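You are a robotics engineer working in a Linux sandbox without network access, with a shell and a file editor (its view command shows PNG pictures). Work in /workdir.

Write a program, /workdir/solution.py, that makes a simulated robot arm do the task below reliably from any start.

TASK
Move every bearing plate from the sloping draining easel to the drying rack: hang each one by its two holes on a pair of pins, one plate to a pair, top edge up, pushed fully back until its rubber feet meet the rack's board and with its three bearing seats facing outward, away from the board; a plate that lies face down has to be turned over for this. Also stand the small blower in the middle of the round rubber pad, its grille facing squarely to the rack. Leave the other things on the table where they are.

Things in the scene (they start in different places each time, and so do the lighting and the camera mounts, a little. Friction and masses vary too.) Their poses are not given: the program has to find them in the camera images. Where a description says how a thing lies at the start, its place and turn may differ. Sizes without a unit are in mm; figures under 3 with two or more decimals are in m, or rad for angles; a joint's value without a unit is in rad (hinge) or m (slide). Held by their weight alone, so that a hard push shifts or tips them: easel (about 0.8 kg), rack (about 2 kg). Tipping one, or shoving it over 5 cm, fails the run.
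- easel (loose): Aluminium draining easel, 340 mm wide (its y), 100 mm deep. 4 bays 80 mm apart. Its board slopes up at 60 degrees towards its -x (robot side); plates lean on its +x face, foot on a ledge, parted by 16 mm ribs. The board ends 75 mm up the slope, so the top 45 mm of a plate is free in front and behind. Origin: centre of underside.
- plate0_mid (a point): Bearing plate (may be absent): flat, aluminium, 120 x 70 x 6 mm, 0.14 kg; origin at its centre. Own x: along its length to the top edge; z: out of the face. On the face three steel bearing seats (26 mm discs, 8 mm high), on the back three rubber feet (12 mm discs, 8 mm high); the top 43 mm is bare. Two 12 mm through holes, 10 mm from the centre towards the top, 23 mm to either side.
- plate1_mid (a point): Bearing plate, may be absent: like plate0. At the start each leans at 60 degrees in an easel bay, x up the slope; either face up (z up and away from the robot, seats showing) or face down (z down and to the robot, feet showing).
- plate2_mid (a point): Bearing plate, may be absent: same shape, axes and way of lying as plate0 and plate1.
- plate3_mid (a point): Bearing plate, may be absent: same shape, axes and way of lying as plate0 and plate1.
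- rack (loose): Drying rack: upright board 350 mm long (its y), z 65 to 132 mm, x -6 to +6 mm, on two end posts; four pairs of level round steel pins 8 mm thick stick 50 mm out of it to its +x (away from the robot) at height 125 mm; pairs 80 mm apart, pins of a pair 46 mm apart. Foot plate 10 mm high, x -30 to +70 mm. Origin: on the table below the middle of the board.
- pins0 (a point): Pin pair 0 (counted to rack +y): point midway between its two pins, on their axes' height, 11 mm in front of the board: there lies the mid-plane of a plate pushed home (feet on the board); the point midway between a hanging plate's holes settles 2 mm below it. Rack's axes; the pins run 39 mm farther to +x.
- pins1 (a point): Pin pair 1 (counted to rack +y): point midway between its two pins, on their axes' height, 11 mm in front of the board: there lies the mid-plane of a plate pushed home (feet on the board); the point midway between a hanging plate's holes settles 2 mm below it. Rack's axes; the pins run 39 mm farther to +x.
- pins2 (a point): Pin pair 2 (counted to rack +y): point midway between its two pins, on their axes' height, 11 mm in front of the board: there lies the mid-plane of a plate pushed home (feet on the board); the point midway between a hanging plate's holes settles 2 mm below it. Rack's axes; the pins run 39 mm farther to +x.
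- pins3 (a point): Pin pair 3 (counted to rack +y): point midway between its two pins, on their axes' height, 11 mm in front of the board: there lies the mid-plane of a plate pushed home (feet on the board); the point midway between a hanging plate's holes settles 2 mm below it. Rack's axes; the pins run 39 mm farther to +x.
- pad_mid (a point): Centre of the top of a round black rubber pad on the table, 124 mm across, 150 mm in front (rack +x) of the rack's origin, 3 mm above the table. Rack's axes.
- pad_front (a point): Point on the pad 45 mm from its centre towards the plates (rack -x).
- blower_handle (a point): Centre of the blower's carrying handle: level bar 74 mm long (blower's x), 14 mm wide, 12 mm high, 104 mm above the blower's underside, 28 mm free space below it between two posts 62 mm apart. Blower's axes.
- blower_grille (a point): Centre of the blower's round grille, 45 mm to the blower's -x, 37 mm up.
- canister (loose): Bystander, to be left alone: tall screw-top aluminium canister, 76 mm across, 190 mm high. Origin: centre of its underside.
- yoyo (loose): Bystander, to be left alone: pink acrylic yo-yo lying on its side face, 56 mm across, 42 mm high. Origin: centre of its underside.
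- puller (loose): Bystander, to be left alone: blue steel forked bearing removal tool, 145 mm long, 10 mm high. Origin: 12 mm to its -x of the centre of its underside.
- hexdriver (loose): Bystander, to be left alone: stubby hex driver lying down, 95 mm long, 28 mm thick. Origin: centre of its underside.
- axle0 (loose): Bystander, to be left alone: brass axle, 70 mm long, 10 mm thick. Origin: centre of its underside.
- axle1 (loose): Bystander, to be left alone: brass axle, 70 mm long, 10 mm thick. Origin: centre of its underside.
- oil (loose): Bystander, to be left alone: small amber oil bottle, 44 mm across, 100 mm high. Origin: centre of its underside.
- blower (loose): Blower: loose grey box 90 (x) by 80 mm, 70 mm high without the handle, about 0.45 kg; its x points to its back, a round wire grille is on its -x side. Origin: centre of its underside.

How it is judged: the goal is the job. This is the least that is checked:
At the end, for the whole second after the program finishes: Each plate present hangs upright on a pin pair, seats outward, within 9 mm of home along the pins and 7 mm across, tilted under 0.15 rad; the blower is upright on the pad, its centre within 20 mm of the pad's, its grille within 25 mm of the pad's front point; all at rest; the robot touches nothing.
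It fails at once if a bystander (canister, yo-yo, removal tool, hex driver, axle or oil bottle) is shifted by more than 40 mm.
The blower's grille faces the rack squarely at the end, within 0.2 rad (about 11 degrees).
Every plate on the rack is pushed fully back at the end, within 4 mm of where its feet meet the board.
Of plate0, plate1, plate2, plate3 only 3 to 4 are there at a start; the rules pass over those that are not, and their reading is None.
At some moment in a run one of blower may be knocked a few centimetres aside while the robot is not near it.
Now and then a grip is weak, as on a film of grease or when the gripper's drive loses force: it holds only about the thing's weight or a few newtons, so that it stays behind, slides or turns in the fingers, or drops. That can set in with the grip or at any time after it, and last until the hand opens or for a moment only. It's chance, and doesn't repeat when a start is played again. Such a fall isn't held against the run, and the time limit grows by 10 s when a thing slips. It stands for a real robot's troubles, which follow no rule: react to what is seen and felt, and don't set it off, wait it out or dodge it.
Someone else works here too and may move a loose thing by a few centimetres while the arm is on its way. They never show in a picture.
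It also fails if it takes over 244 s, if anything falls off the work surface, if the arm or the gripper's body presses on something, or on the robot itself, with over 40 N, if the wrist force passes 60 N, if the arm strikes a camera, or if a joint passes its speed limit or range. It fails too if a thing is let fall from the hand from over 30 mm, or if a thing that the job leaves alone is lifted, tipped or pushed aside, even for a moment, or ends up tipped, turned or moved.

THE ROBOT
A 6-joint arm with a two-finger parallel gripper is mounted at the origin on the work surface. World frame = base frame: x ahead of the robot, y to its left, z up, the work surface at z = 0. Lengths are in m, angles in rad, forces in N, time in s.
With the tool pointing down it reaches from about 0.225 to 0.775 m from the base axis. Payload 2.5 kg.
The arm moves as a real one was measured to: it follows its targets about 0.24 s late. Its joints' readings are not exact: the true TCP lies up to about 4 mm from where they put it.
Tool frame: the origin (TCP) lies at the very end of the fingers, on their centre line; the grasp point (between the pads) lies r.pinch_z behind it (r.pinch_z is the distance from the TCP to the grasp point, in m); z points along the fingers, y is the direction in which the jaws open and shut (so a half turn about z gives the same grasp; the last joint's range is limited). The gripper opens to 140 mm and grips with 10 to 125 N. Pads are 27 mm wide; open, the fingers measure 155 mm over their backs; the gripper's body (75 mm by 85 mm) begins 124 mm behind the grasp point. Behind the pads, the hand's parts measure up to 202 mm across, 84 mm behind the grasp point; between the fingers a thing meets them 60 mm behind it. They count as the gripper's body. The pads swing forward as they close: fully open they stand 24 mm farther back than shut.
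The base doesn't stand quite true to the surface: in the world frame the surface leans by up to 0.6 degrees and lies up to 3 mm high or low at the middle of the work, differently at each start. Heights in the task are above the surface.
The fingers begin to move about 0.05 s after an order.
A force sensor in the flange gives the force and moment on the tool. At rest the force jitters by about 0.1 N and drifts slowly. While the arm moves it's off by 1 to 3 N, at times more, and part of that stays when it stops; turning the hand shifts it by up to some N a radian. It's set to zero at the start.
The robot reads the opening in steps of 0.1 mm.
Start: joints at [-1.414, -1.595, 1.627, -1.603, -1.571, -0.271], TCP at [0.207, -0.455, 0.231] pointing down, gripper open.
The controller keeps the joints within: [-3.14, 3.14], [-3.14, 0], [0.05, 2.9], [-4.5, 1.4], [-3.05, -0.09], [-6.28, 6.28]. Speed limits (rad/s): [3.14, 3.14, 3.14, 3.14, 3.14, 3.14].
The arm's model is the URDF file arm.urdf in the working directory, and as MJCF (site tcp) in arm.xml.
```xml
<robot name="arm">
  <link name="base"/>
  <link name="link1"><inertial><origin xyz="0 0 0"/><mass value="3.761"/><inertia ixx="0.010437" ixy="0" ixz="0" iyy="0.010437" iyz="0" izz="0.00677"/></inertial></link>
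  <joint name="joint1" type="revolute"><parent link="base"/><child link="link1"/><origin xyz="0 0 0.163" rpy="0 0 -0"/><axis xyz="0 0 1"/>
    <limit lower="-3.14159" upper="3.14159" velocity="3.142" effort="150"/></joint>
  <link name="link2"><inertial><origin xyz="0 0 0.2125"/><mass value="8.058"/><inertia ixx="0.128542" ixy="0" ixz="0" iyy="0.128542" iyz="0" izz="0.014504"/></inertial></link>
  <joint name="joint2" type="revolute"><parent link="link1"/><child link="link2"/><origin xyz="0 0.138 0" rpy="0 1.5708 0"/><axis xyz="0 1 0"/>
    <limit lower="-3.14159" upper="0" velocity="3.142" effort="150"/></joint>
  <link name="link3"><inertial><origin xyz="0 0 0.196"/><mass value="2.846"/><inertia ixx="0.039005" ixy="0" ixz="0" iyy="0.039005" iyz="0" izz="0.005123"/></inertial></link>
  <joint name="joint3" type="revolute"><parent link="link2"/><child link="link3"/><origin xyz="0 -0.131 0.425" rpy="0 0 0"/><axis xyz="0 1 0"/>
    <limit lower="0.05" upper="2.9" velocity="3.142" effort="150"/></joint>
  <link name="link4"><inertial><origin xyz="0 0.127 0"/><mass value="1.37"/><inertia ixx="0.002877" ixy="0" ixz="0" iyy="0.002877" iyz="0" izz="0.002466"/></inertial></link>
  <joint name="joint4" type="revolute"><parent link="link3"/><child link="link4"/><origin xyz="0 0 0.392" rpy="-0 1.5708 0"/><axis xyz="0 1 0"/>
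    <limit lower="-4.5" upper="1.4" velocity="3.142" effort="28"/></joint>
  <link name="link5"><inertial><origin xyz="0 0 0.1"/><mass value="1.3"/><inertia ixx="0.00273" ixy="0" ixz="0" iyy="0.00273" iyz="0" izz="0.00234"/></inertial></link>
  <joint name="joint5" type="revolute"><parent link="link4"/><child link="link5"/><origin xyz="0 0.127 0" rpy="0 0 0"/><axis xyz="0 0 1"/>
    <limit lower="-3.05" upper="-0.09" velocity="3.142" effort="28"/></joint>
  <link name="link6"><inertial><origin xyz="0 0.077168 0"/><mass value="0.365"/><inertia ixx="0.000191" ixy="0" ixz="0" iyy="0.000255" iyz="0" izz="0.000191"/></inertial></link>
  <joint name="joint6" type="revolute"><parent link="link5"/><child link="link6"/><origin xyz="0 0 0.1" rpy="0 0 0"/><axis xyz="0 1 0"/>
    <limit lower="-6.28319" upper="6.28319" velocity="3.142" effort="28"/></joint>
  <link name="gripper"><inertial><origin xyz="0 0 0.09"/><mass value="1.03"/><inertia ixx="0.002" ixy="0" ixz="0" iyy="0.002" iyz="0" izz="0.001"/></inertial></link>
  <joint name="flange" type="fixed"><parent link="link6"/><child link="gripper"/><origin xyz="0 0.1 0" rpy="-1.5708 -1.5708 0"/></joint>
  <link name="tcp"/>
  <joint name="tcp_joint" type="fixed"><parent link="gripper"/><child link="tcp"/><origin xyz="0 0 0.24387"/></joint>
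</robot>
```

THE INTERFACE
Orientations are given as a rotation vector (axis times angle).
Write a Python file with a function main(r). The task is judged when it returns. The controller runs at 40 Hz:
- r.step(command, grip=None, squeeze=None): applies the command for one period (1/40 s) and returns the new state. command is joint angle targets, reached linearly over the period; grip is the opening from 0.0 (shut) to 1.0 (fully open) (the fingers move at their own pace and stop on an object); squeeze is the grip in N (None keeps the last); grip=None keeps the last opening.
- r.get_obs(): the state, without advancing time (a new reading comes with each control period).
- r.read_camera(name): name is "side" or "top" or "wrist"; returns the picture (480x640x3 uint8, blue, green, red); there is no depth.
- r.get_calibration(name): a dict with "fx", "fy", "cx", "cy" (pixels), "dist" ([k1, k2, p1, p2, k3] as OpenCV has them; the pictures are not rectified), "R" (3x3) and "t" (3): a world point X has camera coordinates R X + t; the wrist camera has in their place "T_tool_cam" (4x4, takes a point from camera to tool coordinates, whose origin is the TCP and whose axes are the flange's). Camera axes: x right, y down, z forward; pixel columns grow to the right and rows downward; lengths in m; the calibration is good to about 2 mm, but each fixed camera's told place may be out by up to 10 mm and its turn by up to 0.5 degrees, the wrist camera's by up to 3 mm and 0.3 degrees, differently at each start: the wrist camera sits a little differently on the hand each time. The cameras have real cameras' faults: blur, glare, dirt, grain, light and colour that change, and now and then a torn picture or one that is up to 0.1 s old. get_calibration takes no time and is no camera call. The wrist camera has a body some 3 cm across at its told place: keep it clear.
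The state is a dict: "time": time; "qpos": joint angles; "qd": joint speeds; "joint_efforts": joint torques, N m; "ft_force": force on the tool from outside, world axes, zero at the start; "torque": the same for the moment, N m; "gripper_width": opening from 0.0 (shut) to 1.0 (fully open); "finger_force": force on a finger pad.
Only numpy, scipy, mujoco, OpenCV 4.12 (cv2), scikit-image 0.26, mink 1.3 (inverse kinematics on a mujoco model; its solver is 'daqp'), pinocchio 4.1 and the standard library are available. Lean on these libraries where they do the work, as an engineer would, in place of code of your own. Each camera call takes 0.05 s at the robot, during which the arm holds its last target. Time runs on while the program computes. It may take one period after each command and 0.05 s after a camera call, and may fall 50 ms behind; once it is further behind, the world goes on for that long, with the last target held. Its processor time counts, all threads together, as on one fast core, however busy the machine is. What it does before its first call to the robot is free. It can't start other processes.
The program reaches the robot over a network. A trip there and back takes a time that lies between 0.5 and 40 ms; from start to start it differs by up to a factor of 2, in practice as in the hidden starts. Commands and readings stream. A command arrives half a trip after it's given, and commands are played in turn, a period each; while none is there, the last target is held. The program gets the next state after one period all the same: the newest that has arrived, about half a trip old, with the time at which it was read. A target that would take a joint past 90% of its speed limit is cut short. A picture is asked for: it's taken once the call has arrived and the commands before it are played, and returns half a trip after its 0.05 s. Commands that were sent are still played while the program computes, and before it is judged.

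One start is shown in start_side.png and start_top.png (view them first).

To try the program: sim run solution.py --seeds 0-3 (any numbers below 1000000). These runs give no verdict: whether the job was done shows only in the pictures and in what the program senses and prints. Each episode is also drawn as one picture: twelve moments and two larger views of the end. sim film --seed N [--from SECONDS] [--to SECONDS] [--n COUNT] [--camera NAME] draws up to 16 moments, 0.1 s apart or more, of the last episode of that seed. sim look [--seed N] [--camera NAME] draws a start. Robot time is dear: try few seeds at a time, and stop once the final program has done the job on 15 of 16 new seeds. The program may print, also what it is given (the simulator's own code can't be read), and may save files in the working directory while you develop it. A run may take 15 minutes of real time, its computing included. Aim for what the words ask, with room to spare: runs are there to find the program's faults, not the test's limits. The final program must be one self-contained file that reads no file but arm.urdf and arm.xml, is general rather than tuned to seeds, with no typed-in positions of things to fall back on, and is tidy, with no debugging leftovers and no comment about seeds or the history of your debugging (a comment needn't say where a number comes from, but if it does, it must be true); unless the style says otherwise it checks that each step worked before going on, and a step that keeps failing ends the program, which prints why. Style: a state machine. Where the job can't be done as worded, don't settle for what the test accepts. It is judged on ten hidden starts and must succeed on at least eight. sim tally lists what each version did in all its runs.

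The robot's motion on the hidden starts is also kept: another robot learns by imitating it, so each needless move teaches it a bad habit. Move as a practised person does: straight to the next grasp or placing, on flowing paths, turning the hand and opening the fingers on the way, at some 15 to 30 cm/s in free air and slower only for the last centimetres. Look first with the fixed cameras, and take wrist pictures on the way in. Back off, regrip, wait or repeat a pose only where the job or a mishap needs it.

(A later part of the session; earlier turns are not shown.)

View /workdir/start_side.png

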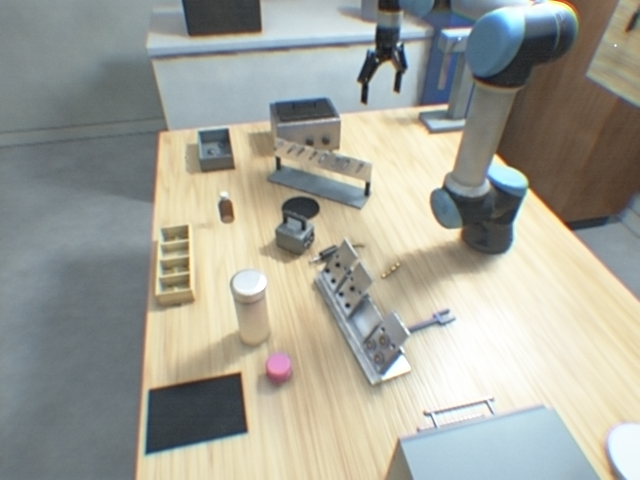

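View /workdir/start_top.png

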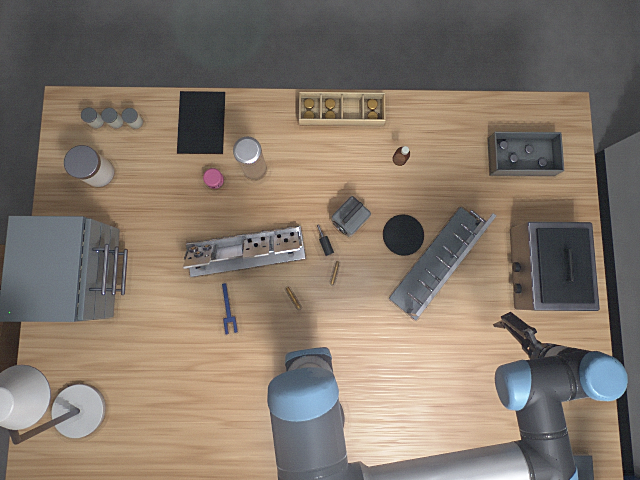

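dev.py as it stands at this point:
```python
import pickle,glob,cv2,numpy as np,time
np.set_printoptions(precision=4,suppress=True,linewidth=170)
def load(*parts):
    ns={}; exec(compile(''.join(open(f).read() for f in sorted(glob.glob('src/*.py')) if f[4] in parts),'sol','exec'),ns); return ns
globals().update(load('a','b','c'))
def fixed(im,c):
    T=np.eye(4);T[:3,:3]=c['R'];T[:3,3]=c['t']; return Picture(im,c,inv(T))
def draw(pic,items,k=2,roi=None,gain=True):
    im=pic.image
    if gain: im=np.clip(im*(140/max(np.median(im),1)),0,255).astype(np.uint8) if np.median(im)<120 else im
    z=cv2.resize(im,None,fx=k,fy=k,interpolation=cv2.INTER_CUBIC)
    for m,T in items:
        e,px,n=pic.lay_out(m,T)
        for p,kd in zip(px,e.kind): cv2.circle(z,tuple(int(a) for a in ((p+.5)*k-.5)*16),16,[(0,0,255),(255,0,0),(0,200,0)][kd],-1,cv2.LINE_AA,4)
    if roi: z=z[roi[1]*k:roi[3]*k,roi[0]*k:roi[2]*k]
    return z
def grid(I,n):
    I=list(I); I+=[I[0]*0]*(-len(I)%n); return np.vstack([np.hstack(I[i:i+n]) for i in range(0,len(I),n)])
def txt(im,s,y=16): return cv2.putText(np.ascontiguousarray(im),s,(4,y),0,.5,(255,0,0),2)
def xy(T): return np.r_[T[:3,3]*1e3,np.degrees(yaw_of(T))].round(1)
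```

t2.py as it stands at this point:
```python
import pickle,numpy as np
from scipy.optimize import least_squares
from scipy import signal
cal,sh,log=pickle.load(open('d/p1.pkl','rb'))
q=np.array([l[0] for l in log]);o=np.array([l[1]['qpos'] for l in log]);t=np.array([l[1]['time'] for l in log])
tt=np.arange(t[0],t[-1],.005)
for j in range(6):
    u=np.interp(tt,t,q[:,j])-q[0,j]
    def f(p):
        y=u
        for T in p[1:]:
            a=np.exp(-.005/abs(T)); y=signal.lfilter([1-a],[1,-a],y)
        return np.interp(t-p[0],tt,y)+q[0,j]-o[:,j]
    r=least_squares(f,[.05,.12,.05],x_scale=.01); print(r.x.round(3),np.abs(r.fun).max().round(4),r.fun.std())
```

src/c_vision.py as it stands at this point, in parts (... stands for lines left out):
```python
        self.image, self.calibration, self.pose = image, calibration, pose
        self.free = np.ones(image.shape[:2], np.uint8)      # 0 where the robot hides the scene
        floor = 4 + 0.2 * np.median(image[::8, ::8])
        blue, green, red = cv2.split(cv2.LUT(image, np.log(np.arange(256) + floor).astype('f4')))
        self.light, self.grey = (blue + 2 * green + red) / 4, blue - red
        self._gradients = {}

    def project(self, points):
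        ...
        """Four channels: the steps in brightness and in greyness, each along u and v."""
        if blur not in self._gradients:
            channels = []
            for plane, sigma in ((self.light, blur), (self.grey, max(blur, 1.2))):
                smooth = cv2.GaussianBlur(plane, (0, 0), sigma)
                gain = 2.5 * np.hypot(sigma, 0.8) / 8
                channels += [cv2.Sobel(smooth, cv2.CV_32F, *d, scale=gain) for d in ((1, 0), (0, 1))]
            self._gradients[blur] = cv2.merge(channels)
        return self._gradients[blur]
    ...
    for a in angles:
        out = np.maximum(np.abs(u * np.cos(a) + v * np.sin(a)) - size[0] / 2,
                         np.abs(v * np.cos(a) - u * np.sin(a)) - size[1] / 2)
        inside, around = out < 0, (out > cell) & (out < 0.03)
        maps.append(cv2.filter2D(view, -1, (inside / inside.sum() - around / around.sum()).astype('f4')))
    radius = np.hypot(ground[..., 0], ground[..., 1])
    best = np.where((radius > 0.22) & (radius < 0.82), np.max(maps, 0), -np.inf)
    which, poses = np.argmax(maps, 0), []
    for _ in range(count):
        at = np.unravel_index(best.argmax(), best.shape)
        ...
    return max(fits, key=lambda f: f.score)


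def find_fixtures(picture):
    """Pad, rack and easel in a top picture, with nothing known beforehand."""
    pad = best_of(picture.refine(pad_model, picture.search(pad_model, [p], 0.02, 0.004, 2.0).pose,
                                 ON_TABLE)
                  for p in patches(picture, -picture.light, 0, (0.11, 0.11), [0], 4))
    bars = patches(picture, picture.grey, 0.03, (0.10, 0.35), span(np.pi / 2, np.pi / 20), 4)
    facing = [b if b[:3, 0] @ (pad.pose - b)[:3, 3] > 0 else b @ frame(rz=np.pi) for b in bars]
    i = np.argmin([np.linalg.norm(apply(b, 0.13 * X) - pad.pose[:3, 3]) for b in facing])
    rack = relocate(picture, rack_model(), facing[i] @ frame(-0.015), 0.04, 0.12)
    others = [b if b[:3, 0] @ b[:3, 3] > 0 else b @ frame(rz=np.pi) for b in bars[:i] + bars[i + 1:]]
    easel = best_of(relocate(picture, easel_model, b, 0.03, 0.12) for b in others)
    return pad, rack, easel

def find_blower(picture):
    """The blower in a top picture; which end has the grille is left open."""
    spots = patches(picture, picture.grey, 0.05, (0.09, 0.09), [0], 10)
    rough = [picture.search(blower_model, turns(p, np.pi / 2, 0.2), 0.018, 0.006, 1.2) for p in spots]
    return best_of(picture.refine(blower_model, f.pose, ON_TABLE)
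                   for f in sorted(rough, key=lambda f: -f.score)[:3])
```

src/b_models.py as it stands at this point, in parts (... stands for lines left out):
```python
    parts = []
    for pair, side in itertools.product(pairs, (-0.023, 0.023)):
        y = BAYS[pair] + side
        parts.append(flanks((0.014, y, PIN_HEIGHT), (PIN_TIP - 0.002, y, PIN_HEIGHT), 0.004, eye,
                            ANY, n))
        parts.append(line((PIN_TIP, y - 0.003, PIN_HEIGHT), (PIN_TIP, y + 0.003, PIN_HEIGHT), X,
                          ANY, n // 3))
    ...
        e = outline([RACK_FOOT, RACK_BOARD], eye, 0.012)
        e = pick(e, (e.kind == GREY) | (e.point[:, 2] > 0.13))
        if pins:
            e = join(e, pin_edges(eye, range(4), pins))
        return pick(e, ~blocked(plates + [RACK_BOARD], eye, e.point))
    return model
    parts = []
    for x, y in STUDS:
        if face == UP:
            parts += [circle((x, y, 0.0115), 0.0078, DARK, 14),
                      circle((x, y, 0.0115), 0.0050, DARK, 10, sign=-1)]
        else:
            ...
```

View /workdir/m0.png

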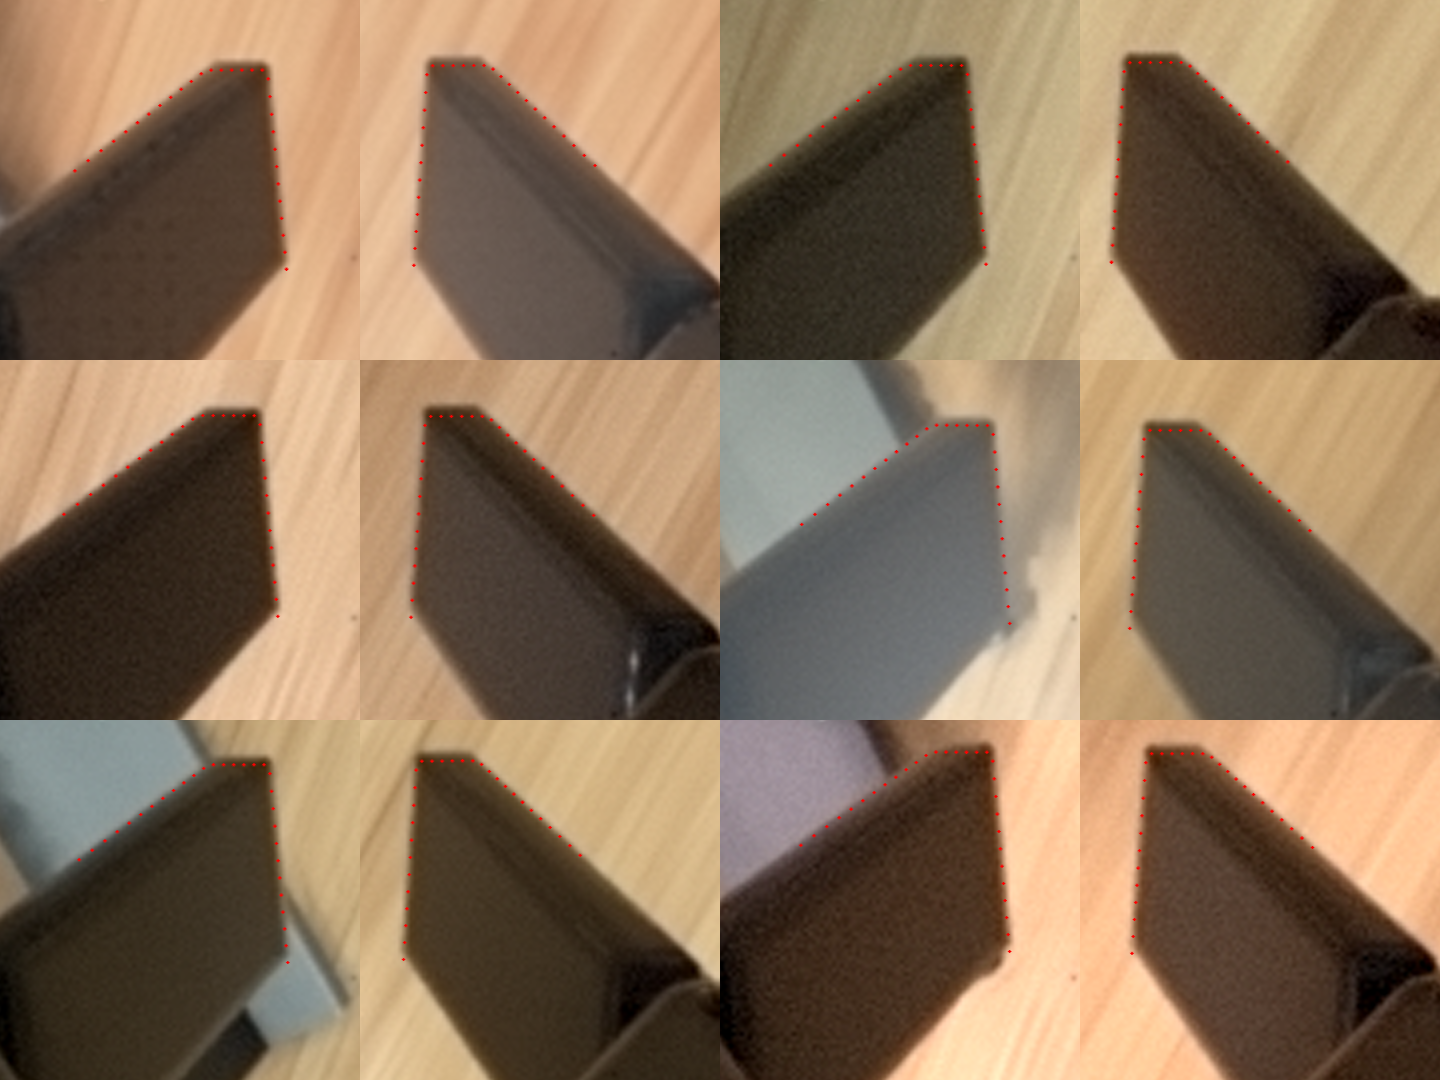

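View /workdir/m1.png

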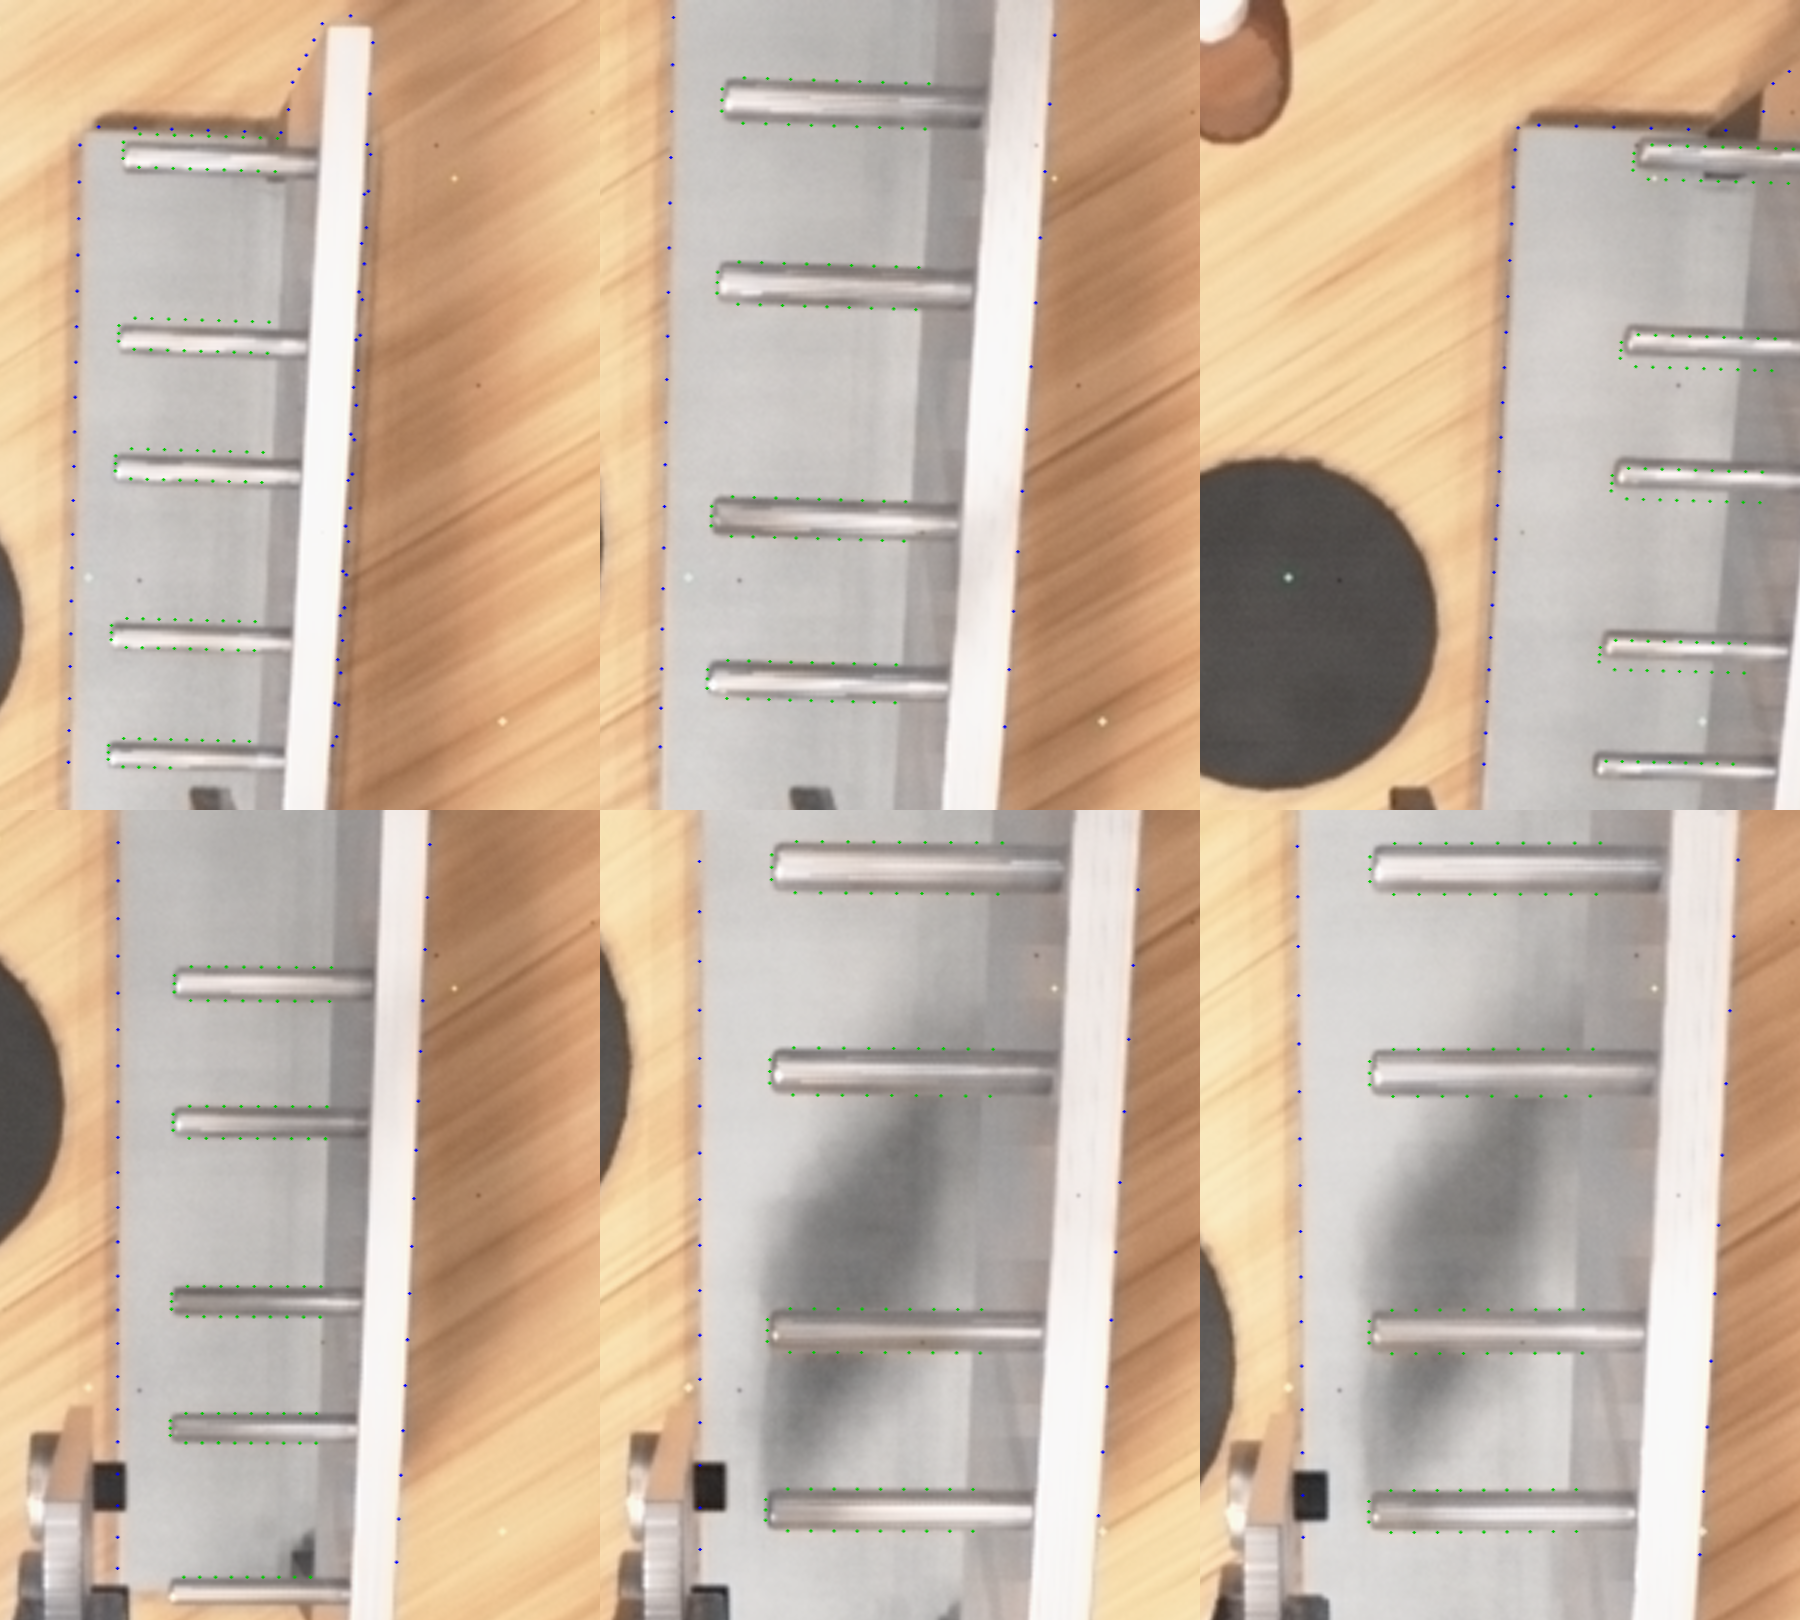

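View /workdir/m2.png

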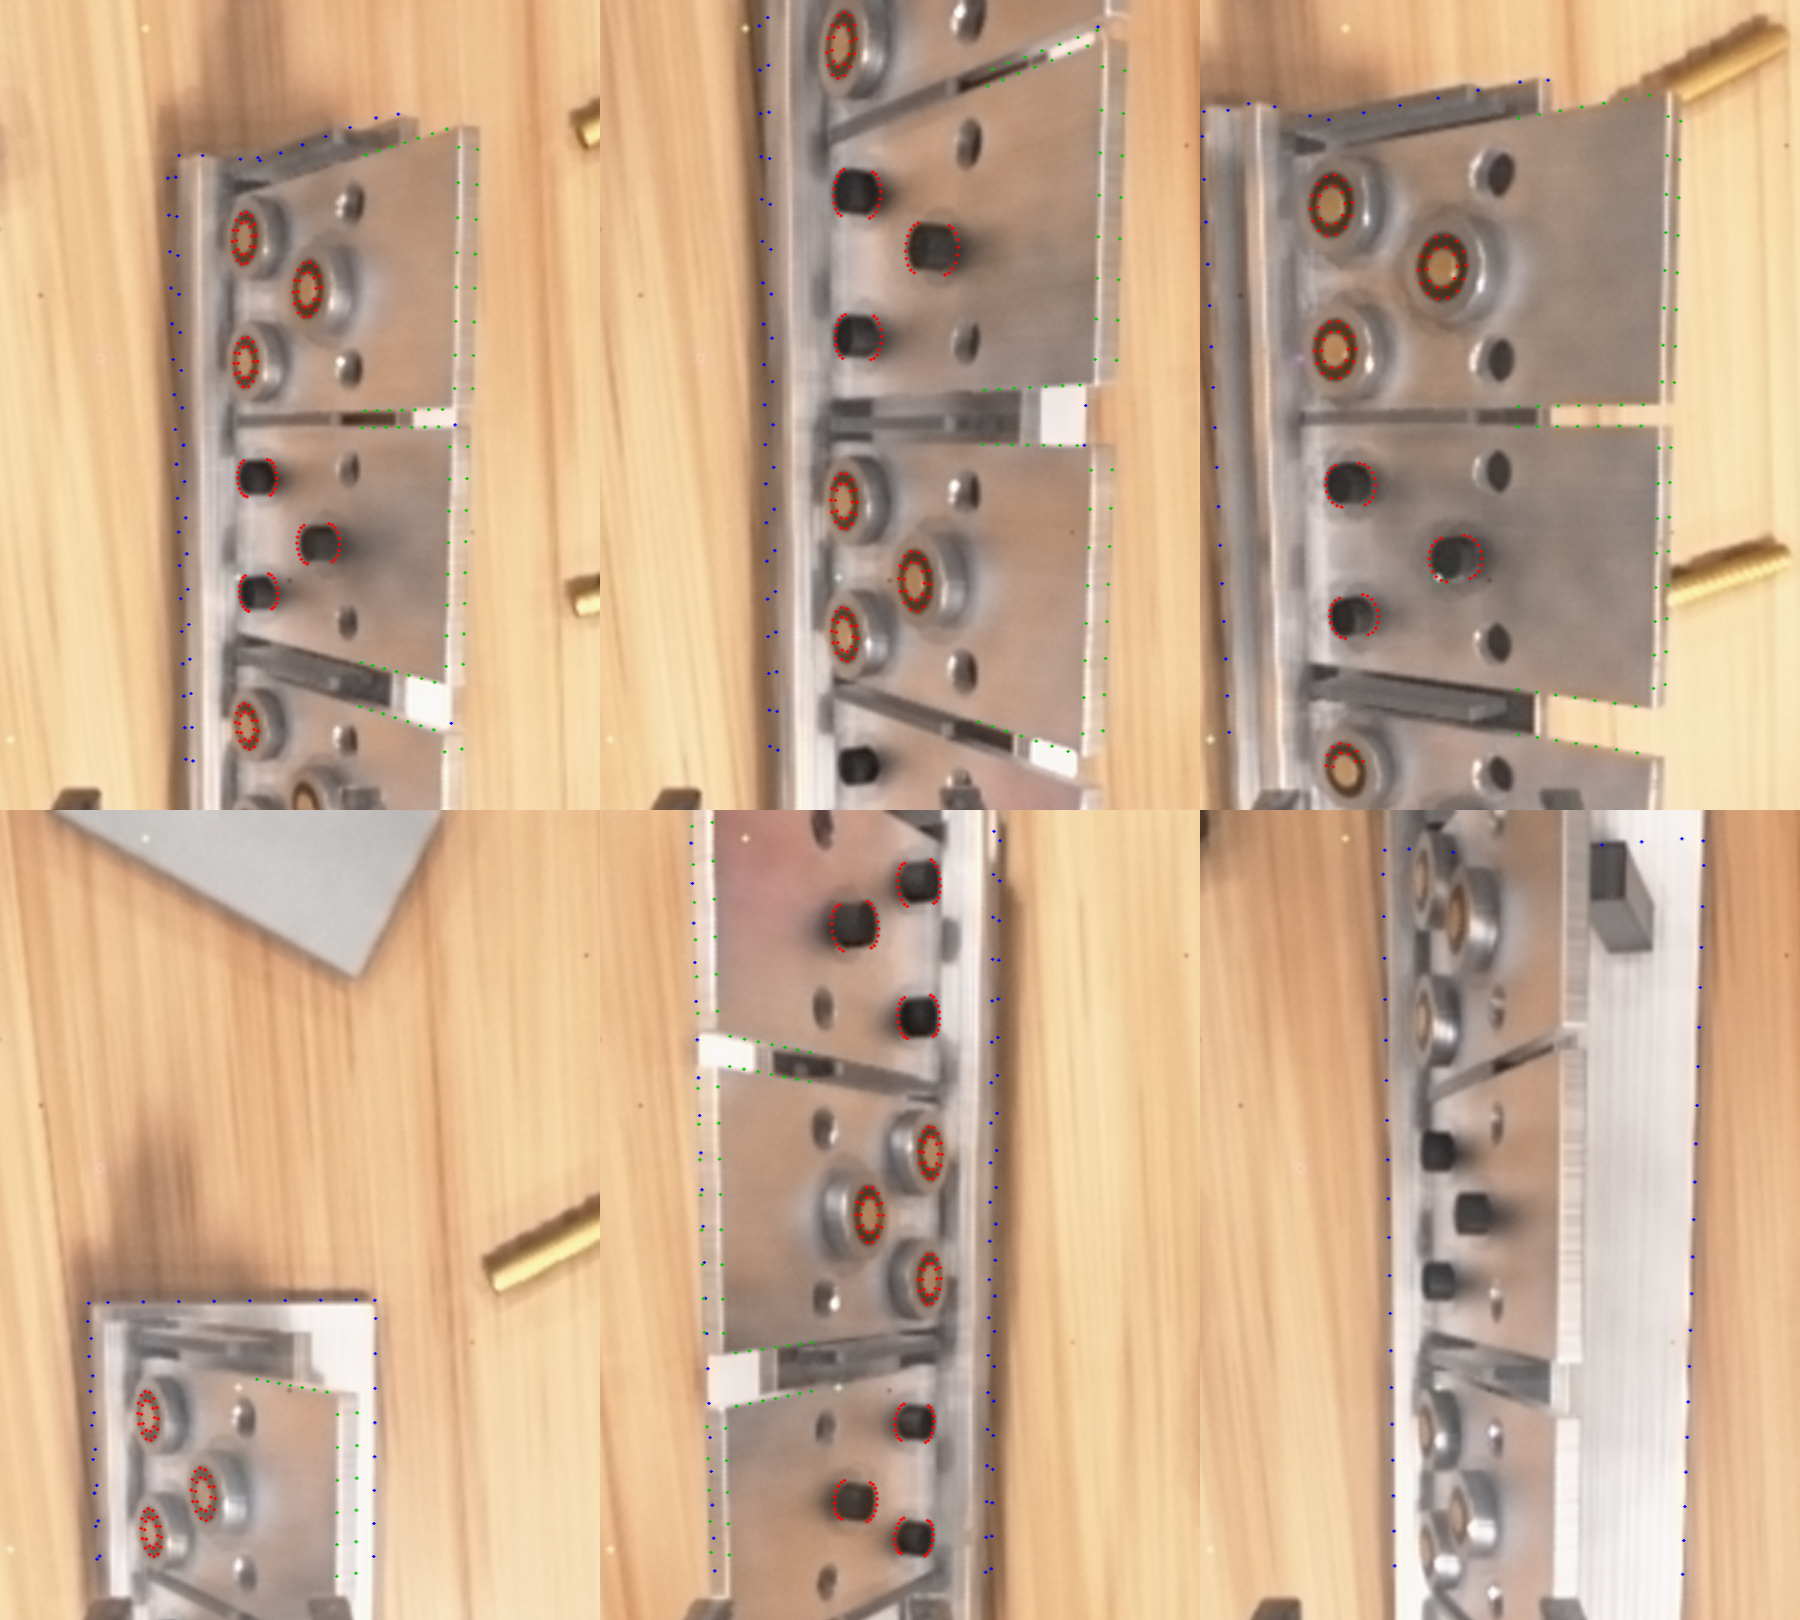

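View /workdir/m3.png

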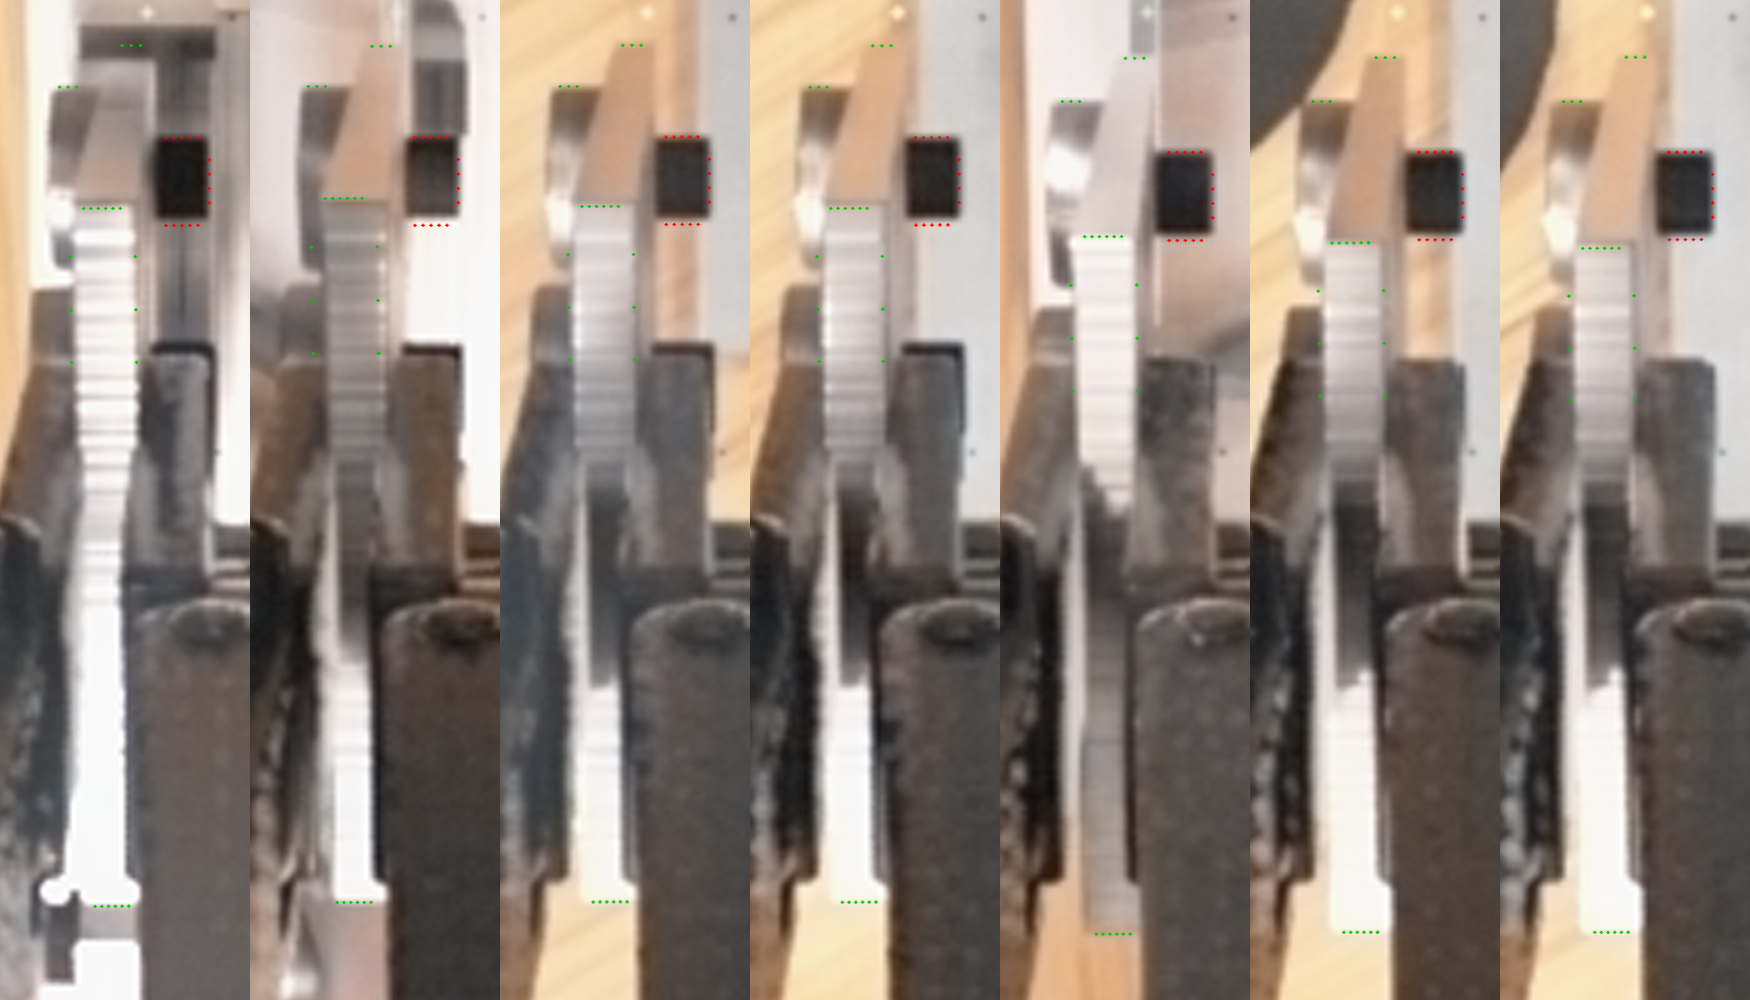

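```bash
cd /workdir; python - <<'E'
import re
s=open('src/c_vision.py').read()
s=s.replace('''        blue, green, red = cv2.split(cv2.LUT(image, np.log(np.arange(256) + floor).astype('f4')))
        self.light, self.grey = (blue + 2 * green + red) / 4, blue - red
''','''        blue, green, red = cv2.split(image.astype('f4') + np.float32(floor))
        self.light, self.grey = (blue + 2 * green + red) / 4, cv2.log(blue / red)
        self.level = cv2.blur(cv2.blur(self.light, (9, 9)), (9, 9))
''')
s=s.replace('''            for plane, sigma in ((self.light, blur), (self.grey, max(blur, 1.2))):''','''            for plane, sigma, level in ((self.light, blur, self.level), (self.grey, max(blur, 1.2), 1)):''')
s=s.replace('''                channels += [cv2.Sobel(smooth, cv2.CV_32F, *d, scale=gain) for d in ((1, 0), (0, 1))]''','''                channels += [cv2.Sobel(smooth, cv2.CV_32F, *d, scale=gain) / level
                             for d in ((1, 0), (0, 1))]''')
s=s.replace("patches(picture, -picture.light,","patches(picture, -cv2.log(picture.light),")
s=s.replace('''        inside, around = out < 0, (out > cell) & (out < 0.03)
        maps.append(cv2.filter2D(view, -1, (inside / inside.sum() - around / around.sum()).astype('f4')))
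''','''        inside, around = out < 0, (out > cell) & (out < 0.03)
        left = u * np.cos(a) + v * np.sin(a) > 0
        maps.append(np.minimum(*(cv2.filter2D(view, -1, np.float32(inside / inside.sum() - s / s.sum()))
                                 for s in (around & left, around & ~left))))
''')
s=s.replace("span(np.pi / 2, np.pi / 20), 4)","span(np.pi / 2, np.pi / 16), 6)")
s=s.replace('''    easel = best_of(relocate(picture, easel_model, b, 0.03, 0.12) for b in others)''','''    easel = first_good(relocate(picture, easel_model, b, 0.03, 0.12) for b in others)''')
s=s.replace('''def find_fixtures''','''def first_good(fits, good=0.65):
    """The first fit that is good, or else the best."""
    seen = []
    for fit in fits:
        if fit.score > good:
            return fit
        seen.append(fit)
    return best_of(seen)


def find_fixtures''')
s=s.replace('''    rough = [picture.search(blower_model, turns(p, np.pi / 2, 0.2), 0.018, 0.006, 1.2) for p in spots]
    return best_of(picture.refine(blower_model, f.pose, ON_TABLE)
                   for f in sorted(rough, key=lambda f: -f.score)[:3])''','''    rough = (picture.search(blower_model, turns(p, np.pi / 2, 0.2), 0.018, 0.006, 1.2) for p in spots)
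    return first_good(picture.refine(blower_model, f.pose, ON_TABLE) for f in rough)''')
open('src/c_vision.py','w').write(s)
s=open('src/b_models.py').read()
s=s.replace('''0.004, eye,
                            ANY, n))''','''0.004, eye,
                            DARK, n))''')
s=s.replace("circle((x, y, 0.0115), 0.0078, DARK, 14)","circle((x, y, 0.0115), 0.0085, DARK, 14)")
s=s.replace('''            e = join(e, pin_edges(eye, range(4), pins))''','''            e = join(e, pin_edges(eye, range(4), pins),
                     line((0.006, -0.17, 0.132), (0.006, 0.17, 0.132), X, ANY, 30))''')
open('src/b_models.py','w').write(s)
E
OMP_NUM_THREADS=1 python t.py | tail -45; cat > t2.py <<'E'
from dev import *
S=[pickle.load(open(f,'rb')) for f in sorted(glob.glob('d/start*'))]
I=[]
brass=lambda eye: join(*(circle((x,y,.011),.008,GREY,10,sign=-1) for x,y in STUDS))
rim=lambda eye: line((.06,-.033,-.001),(.06,.033,-.001),X,ANY,14)
for i,(cal,ims,o) in enumerate(S):
    t=time.process_time(); p=fixed(ims['top'][0],cal['top']); pad,rack,easel=find_fixtures(p); t1=time.process_time(); b=find_blower(p)
    s=f'{i} {[round(f.score,2) for f in (pad,rack,easel,b)]} {t1-t:.2f} {time.process_time()-t1:.2f}'
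    for k in (3,2,1,0):
        T=easel.pose@bay_pose(k)
        sc=[p.search(m,[T],(.004,.006),.002,.8,(easel.pose[:3,0],easel.pose[:3,1])).score for m in (lambda e:stud_edges(DOWN,e),brass,lambda e:stud_edges(UP,e),rim)]
        s+=' | '+' '.join('%.2f'%x for x in sc)
    print(s)
    g=np.stack(np.meshgrid(-np.arange(-.19,.19,.001),-np.arange(-.07,.07,.001),[0]),-1)[:,:,0][...,[1,0,2]]
    I.append(txt(cv2.remap(p.image,p.project(apply(easel.pose@frame(z=.07),g)),None,cv2.INTER_CUBIC),str(i)))
cv2.imwrite('m0.png',grid(I,4))
E
OMP_NUM_THREADS=1 python t2.py
```

View /workdir/m0.png

```text
23 0.87 [-1.67  0.97 -3.36 -0.03  0.03  0.13]
[-1.2844  0.3451 -1.4033  0.0098  0.0467 -0.0632] [1.1465 1.1286 1.2024 0.0337 0.0183 0.1416]
rack_hi 0.5750805139541626 [ 515.  -298.7    0.4   57.2] [ 0.4205 -0.4223 -0.0006]
rack_lo 0.7336511611938477 [ 508.7 -296.6   -0.5   57.2] [0.2273 0.0466 0.0002]
pad 0.5262924432754517 [ 504.1 -293.7    1.4   57.4] [-0.4612  0.2875  0.    ]
over0 0.7271961569786072 [ 508.8 -297.5   -0.3   57.2] [ 0.1078 -0.1918 -0.0002]
hover0 0.6133919358253479 [ 508.5 -297.4   -0.5   57.2] [0.153  0.005  0.0001]
hover1 0.5538120269775391 [ 513.5 -300.7    2.    57.6] [-0.2489 -0.0593  0.0003]
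easel_v 0.6555966138839722 [463.5 127.3   1.6  -4.2]
    0 [0.74, 0.46] [449.6   9.5  79.8] [  -5.3 -118.5   78.2]
    1 [0.26, 0.74] [456.3  84.1  76.9] [ -4.  -43.6  75.3]
    2 [0.73, 0.47] [463.3 166.6  80.4] [-3.1 39.1 78.8]
    3 [0.0, 0.0] [470.2 247.1  82.6] [ -2. 120.  81.]
easel_v2 0.6499730348587036 [463.6 127.2   1.5  -5.2]
    0 [0.79, 0.45] [448.6  11.8  82.5] [  -4.3 -116.3   81. ]
    1 [0.24, 0.73] [455.5  84.5  78.1] [ -4.1 -43.2  76.6]
    2 [0.8, 0.45] [462.9 167.4  78.6] [-4.4 40.  77.1]
    3 [0.0, 0.0] [472.5 246.8  82.5] [ -2. 120.  81.]
easel_front 0.7462610006332397 [460.8 127.2  -0.3  -4.8]
    0 [0.85, 0.67] [448.6   9.   79.4] [  -2.2 -118.7   79.7]
    1 [0.33, 0.7] [454.3  84.   78. ] [ -2.9 -43.6  78.2]
    2 [0.83, 0.63] [462.5 165.8  82.1] [-1.6 38.6 82.4]
    3 [0.0, 0.0] [469.  246.9  80.7] [ -2. 120.  81.]
look0 0.7472378611564636 [463.  126.3   0.6  -4.6]
    0 [0.64, 0.46] [450.6   9.6  78.6] [  -2.9 -117.4   78. ]
    1 [0.0, 0.0] [457.8  86.6  81.6] [ -2. -40.  81.]
    2 [0.0, 0.0] [464.3 166.4  81.6] [-2. 40. 81.]
    3 [0.0, 0.0] [470.7 246.1  81.6] [ -2. 120.  81.]
look1 0.6970475316047668 [462.5 123.1   1.5  -4.7]
    0 [0.0, 0.0] [450.7   3.6  82.5] [  -2. -120.   81.]
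    1 [0.21, 0.77] [455.2  83.8  73.9] [ -4.1 -39.8  72.4]
    2 [0.73, 0.46] [463.  167.8  78.6] [-3.3 44.6 77.1]
    3 [0.25, 0.8] [470.  245.6  76. ] [ -2.6 122.8  74.5]
easel_15 0.7590889930725098 [465.9 137.7 -11.6  -4.9]
    0 [0.22, 0.28] [459.8  25.6  73.1] [   3.6 -112.1   84.7]
    1 [0.15, 0.26] [466.4 106.   61.5] [  3.2 -31.5  73.1]
    2 [0.19, 0.26] [472.7 169.2  72.6] [ 4.1 32.  84.2]
    3 [0.0, 0.0] [474.2 257.4  69.4] [ -2. 120.  81.]
closed0 0.7684473991394043 [-2.2  1.5  0.5  0.3]
lift0 0.6569584012031555 [-1.4  2.   0.8  0.9]
over0 0.7747631669044495 [-3.1  1.5  0.5  0.4]
hover0 0.683048665523529 [-3.4  1.3  0.6  0.3]
lift1 0.7193048596382141 [-0.3 -0.3  0.1  0. ]
over1 0.7446302771568298 [-2.3 -0.9  0.2 -0.3]
hover1 0.6879327893257141 [-3.2 -1.2  0.2 -0.7]
0 [0.98, 0.92, 0.82, 0.76] 0.20 0.11 | 0.85 0.06 0.15 0.87 | 0.35 0.61 0.11 0.90 | 0.63 0.03 0.10 0.90 | 0.40 0.73 0.14 0.51
1 [0.98, 0.94, 0.87, 0.8] 0.14 0.09 | 0.39 0.68 0.12 0.87 | 0.90 0.26 0.17 0.89 | 0.51 0.72 0.11 0.91 | 0.90 0.30 0.15 0.89
2 [0.98, 0.9, 0.94, 0.75] 0.14 0.09 | 0.83 0.39 0.13 0.84 | 0.86 0.42 0.13 0.91 | 0.40 0.55 0.10 0.97 | 0.34 0.64 0.12 0.91
3 [0.98, 0.9, 0.87, 0.8] 0.14 0.06 | 0.30 0.78 0.15 0.93 | 0.90 0.08 0.15 0.96 | 0.29 0.83 0.10 0.93 | 0.91 -0.05 0.15 0.91
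4 [0.98, 0.87, 0.95, 0.8] 0.15 0.11 | 0.59 0.70 0.20 0.83 | 0.34 0.71 0.15 0.83 | 0.87 -0.00 0.18 0.85 | 0.27 0.00 0.04 0.93
5 [0.98, 0.91, 0.9, 0.77] 0.16 0.09 | 0.49 0.75 0.09 0.84 | 0.84 0.03 0.12 0.88 | 0.82 0.13 0.16 0.84 | 0.47 0.74 0.13 0.69
6 [0.98, 0.92, 0.87, 0.83] 0.16 0.07 | 0.59 0.76 0.17 0.93 | 0.54 0.71 0.15 0.96 | 0.92 0.10 0.20 0.96 | 0.17 0.06 0.01 0.83
7 [0.98, 0.93, 0.95, 0.79] 0.14 0.06 | 0.88 -0.01 0.11 0.92 | 0.53 0.66 0.12 0.92 | 0.91 0.20 0.14 0.95 | 0.38 0.64 0.11 0.95
8 [0.98, 0.87, 0.95, 0.83] 0.11 0.04 | 0.39 0.78 0.09 0.64 | 0.85 0.09 0.15 0.73 | 0.49 0.80 0.12 0.84 | 0.89 -0.04 0.15 0.88
9 [0.97, 0.89, 0.88, 0.73] 0.17 0.09 | 0.60 0.47 0.10 0.81 | 0.86 -0.06 0.13 0.89 | 0.88 -0.00 0.12 0.88 | 0.43 0.56 0.07 0.80
10 [0.98, 0.93, 0.95, 0.79] 0.14 0.06 | 0.69 0.60 0.12 0.91 | 0.91 0.07 0.19 0.84 | 0.92 0.16 0.18 0.85 | 0.60 0.71 0.12 0.69
11 [0.94, 0.71, 0.88, 0.66] 0.11 0.06 | 0.80 0.01 0.11 0.67 | 0.82 -0.05 0.13 0.70 | 0.46 0.51 0.07 0.70 | 0.36 0.46 0.04 0.70
12 [0.97, 0.92, 0.72, 0.71] 0.14 0.11 | 0.33 0.22 0.09 0.68 | 0.29 0.19 0.09 0.84 | 0.36 0.09 0.12 0.69 | 0.31 0.01 0.07 0.68
13 [0.98, 0.85, 0.93, 0.8] 0.11 0.06 | 0.86 0.12 0.16 0.95 | 0.87 0.09 0.16 0.92 | 0.16 0.01 0.05 0.54 | 0.52 0.60 0.17 0.88
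14 [0.97, 0.89, 0.94, 0.71] 0.10 0.06 | 0.79 0.07 0.16 0.86 | 0.84 0.03 0.14 0.95 | 0.29 0.45 0.11 0.97 | 0.38 0.42 0.08 0.91
15 [0.97, 0.86, 0.88, 0.74] 0.14 0.06 | 0.89 0.02 0.18 0.84 | 0.50 0.80 0.21 0.85 | 0.91 -0.00 0.21 0.88 | 0.33 0.79 0.16 0.86
16 [0.98, 0.9, 0.93, 0.83] 0.11 0.06 | 0.41 0.56 0.09 0.86 | 0.88 0.01 0.14 0.82 | 0.27 0.58 0.09 0.85 | 0.87 0.09 0.14 0.92
17 [0.98, 0.94, 0.87, 0.81] 0.14 0.08 | 0.53 0.77 0.13 0.89 | 0.59 0.67 0.10 0.89 | 0.91 0.16 0.17 0.90 | 0.90 -0.03 0.13 0.90
18 [0.97, 0.89, 0.92, 0.79] 0.14 0.06 | 0.43 0.59 0.10 0.93 | 0.90 0.06 0.16 0.94 | 0.92 -0.06 0.13 0.91 | 0.62 0.63 0.06 0.91
19 [0.98, 0.95, 0.94, 0.74] 0.11 0.09 | 0.90 0.01 0.12 0.80 | 0.41 0.79 0.16 0.82 | 0.45 0.77 0.21 0.79 | 0.19 -0.00 0.04 0.70
20 [0.98, 0.91, 0.88, 0.77] 0.14 0.09 | 0.35 0.84 0.17 0.92 | 0.92 0.01 0.16 0.95 | 0.42 0.82 0.18 0.92 | 0.91 -0.02 0.17 0.82
21 [0.98, 0.87, 0.88, 0.77] 0.16 0.04 | 0.20 0.79 0.13 0.73 | 0.92 -0.01 0.16 0.92 | 0.37 0.81 0.12 0.93 | 0.91 -0.07 0.18 0.94
22 [0.98, 0.9, 0.94, 0.8] 0.12 0.09 | 0.31 0.66 0.11 0.87 | 0.31 0.64 0.11 0.93 | 0.90 0.09 0.14 0.91 | 0.91 -0.00 0.15 0.93
23 [0.96, 0.93, 0.9, 0.8] 0.11 0.12 | 0.86 0.04 0.17 0.85 | 0.91 0.19 0.16 0.92 | 0.48 0.62 0.16 0.94 | 0.44 0.64 0.15 0.86
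```

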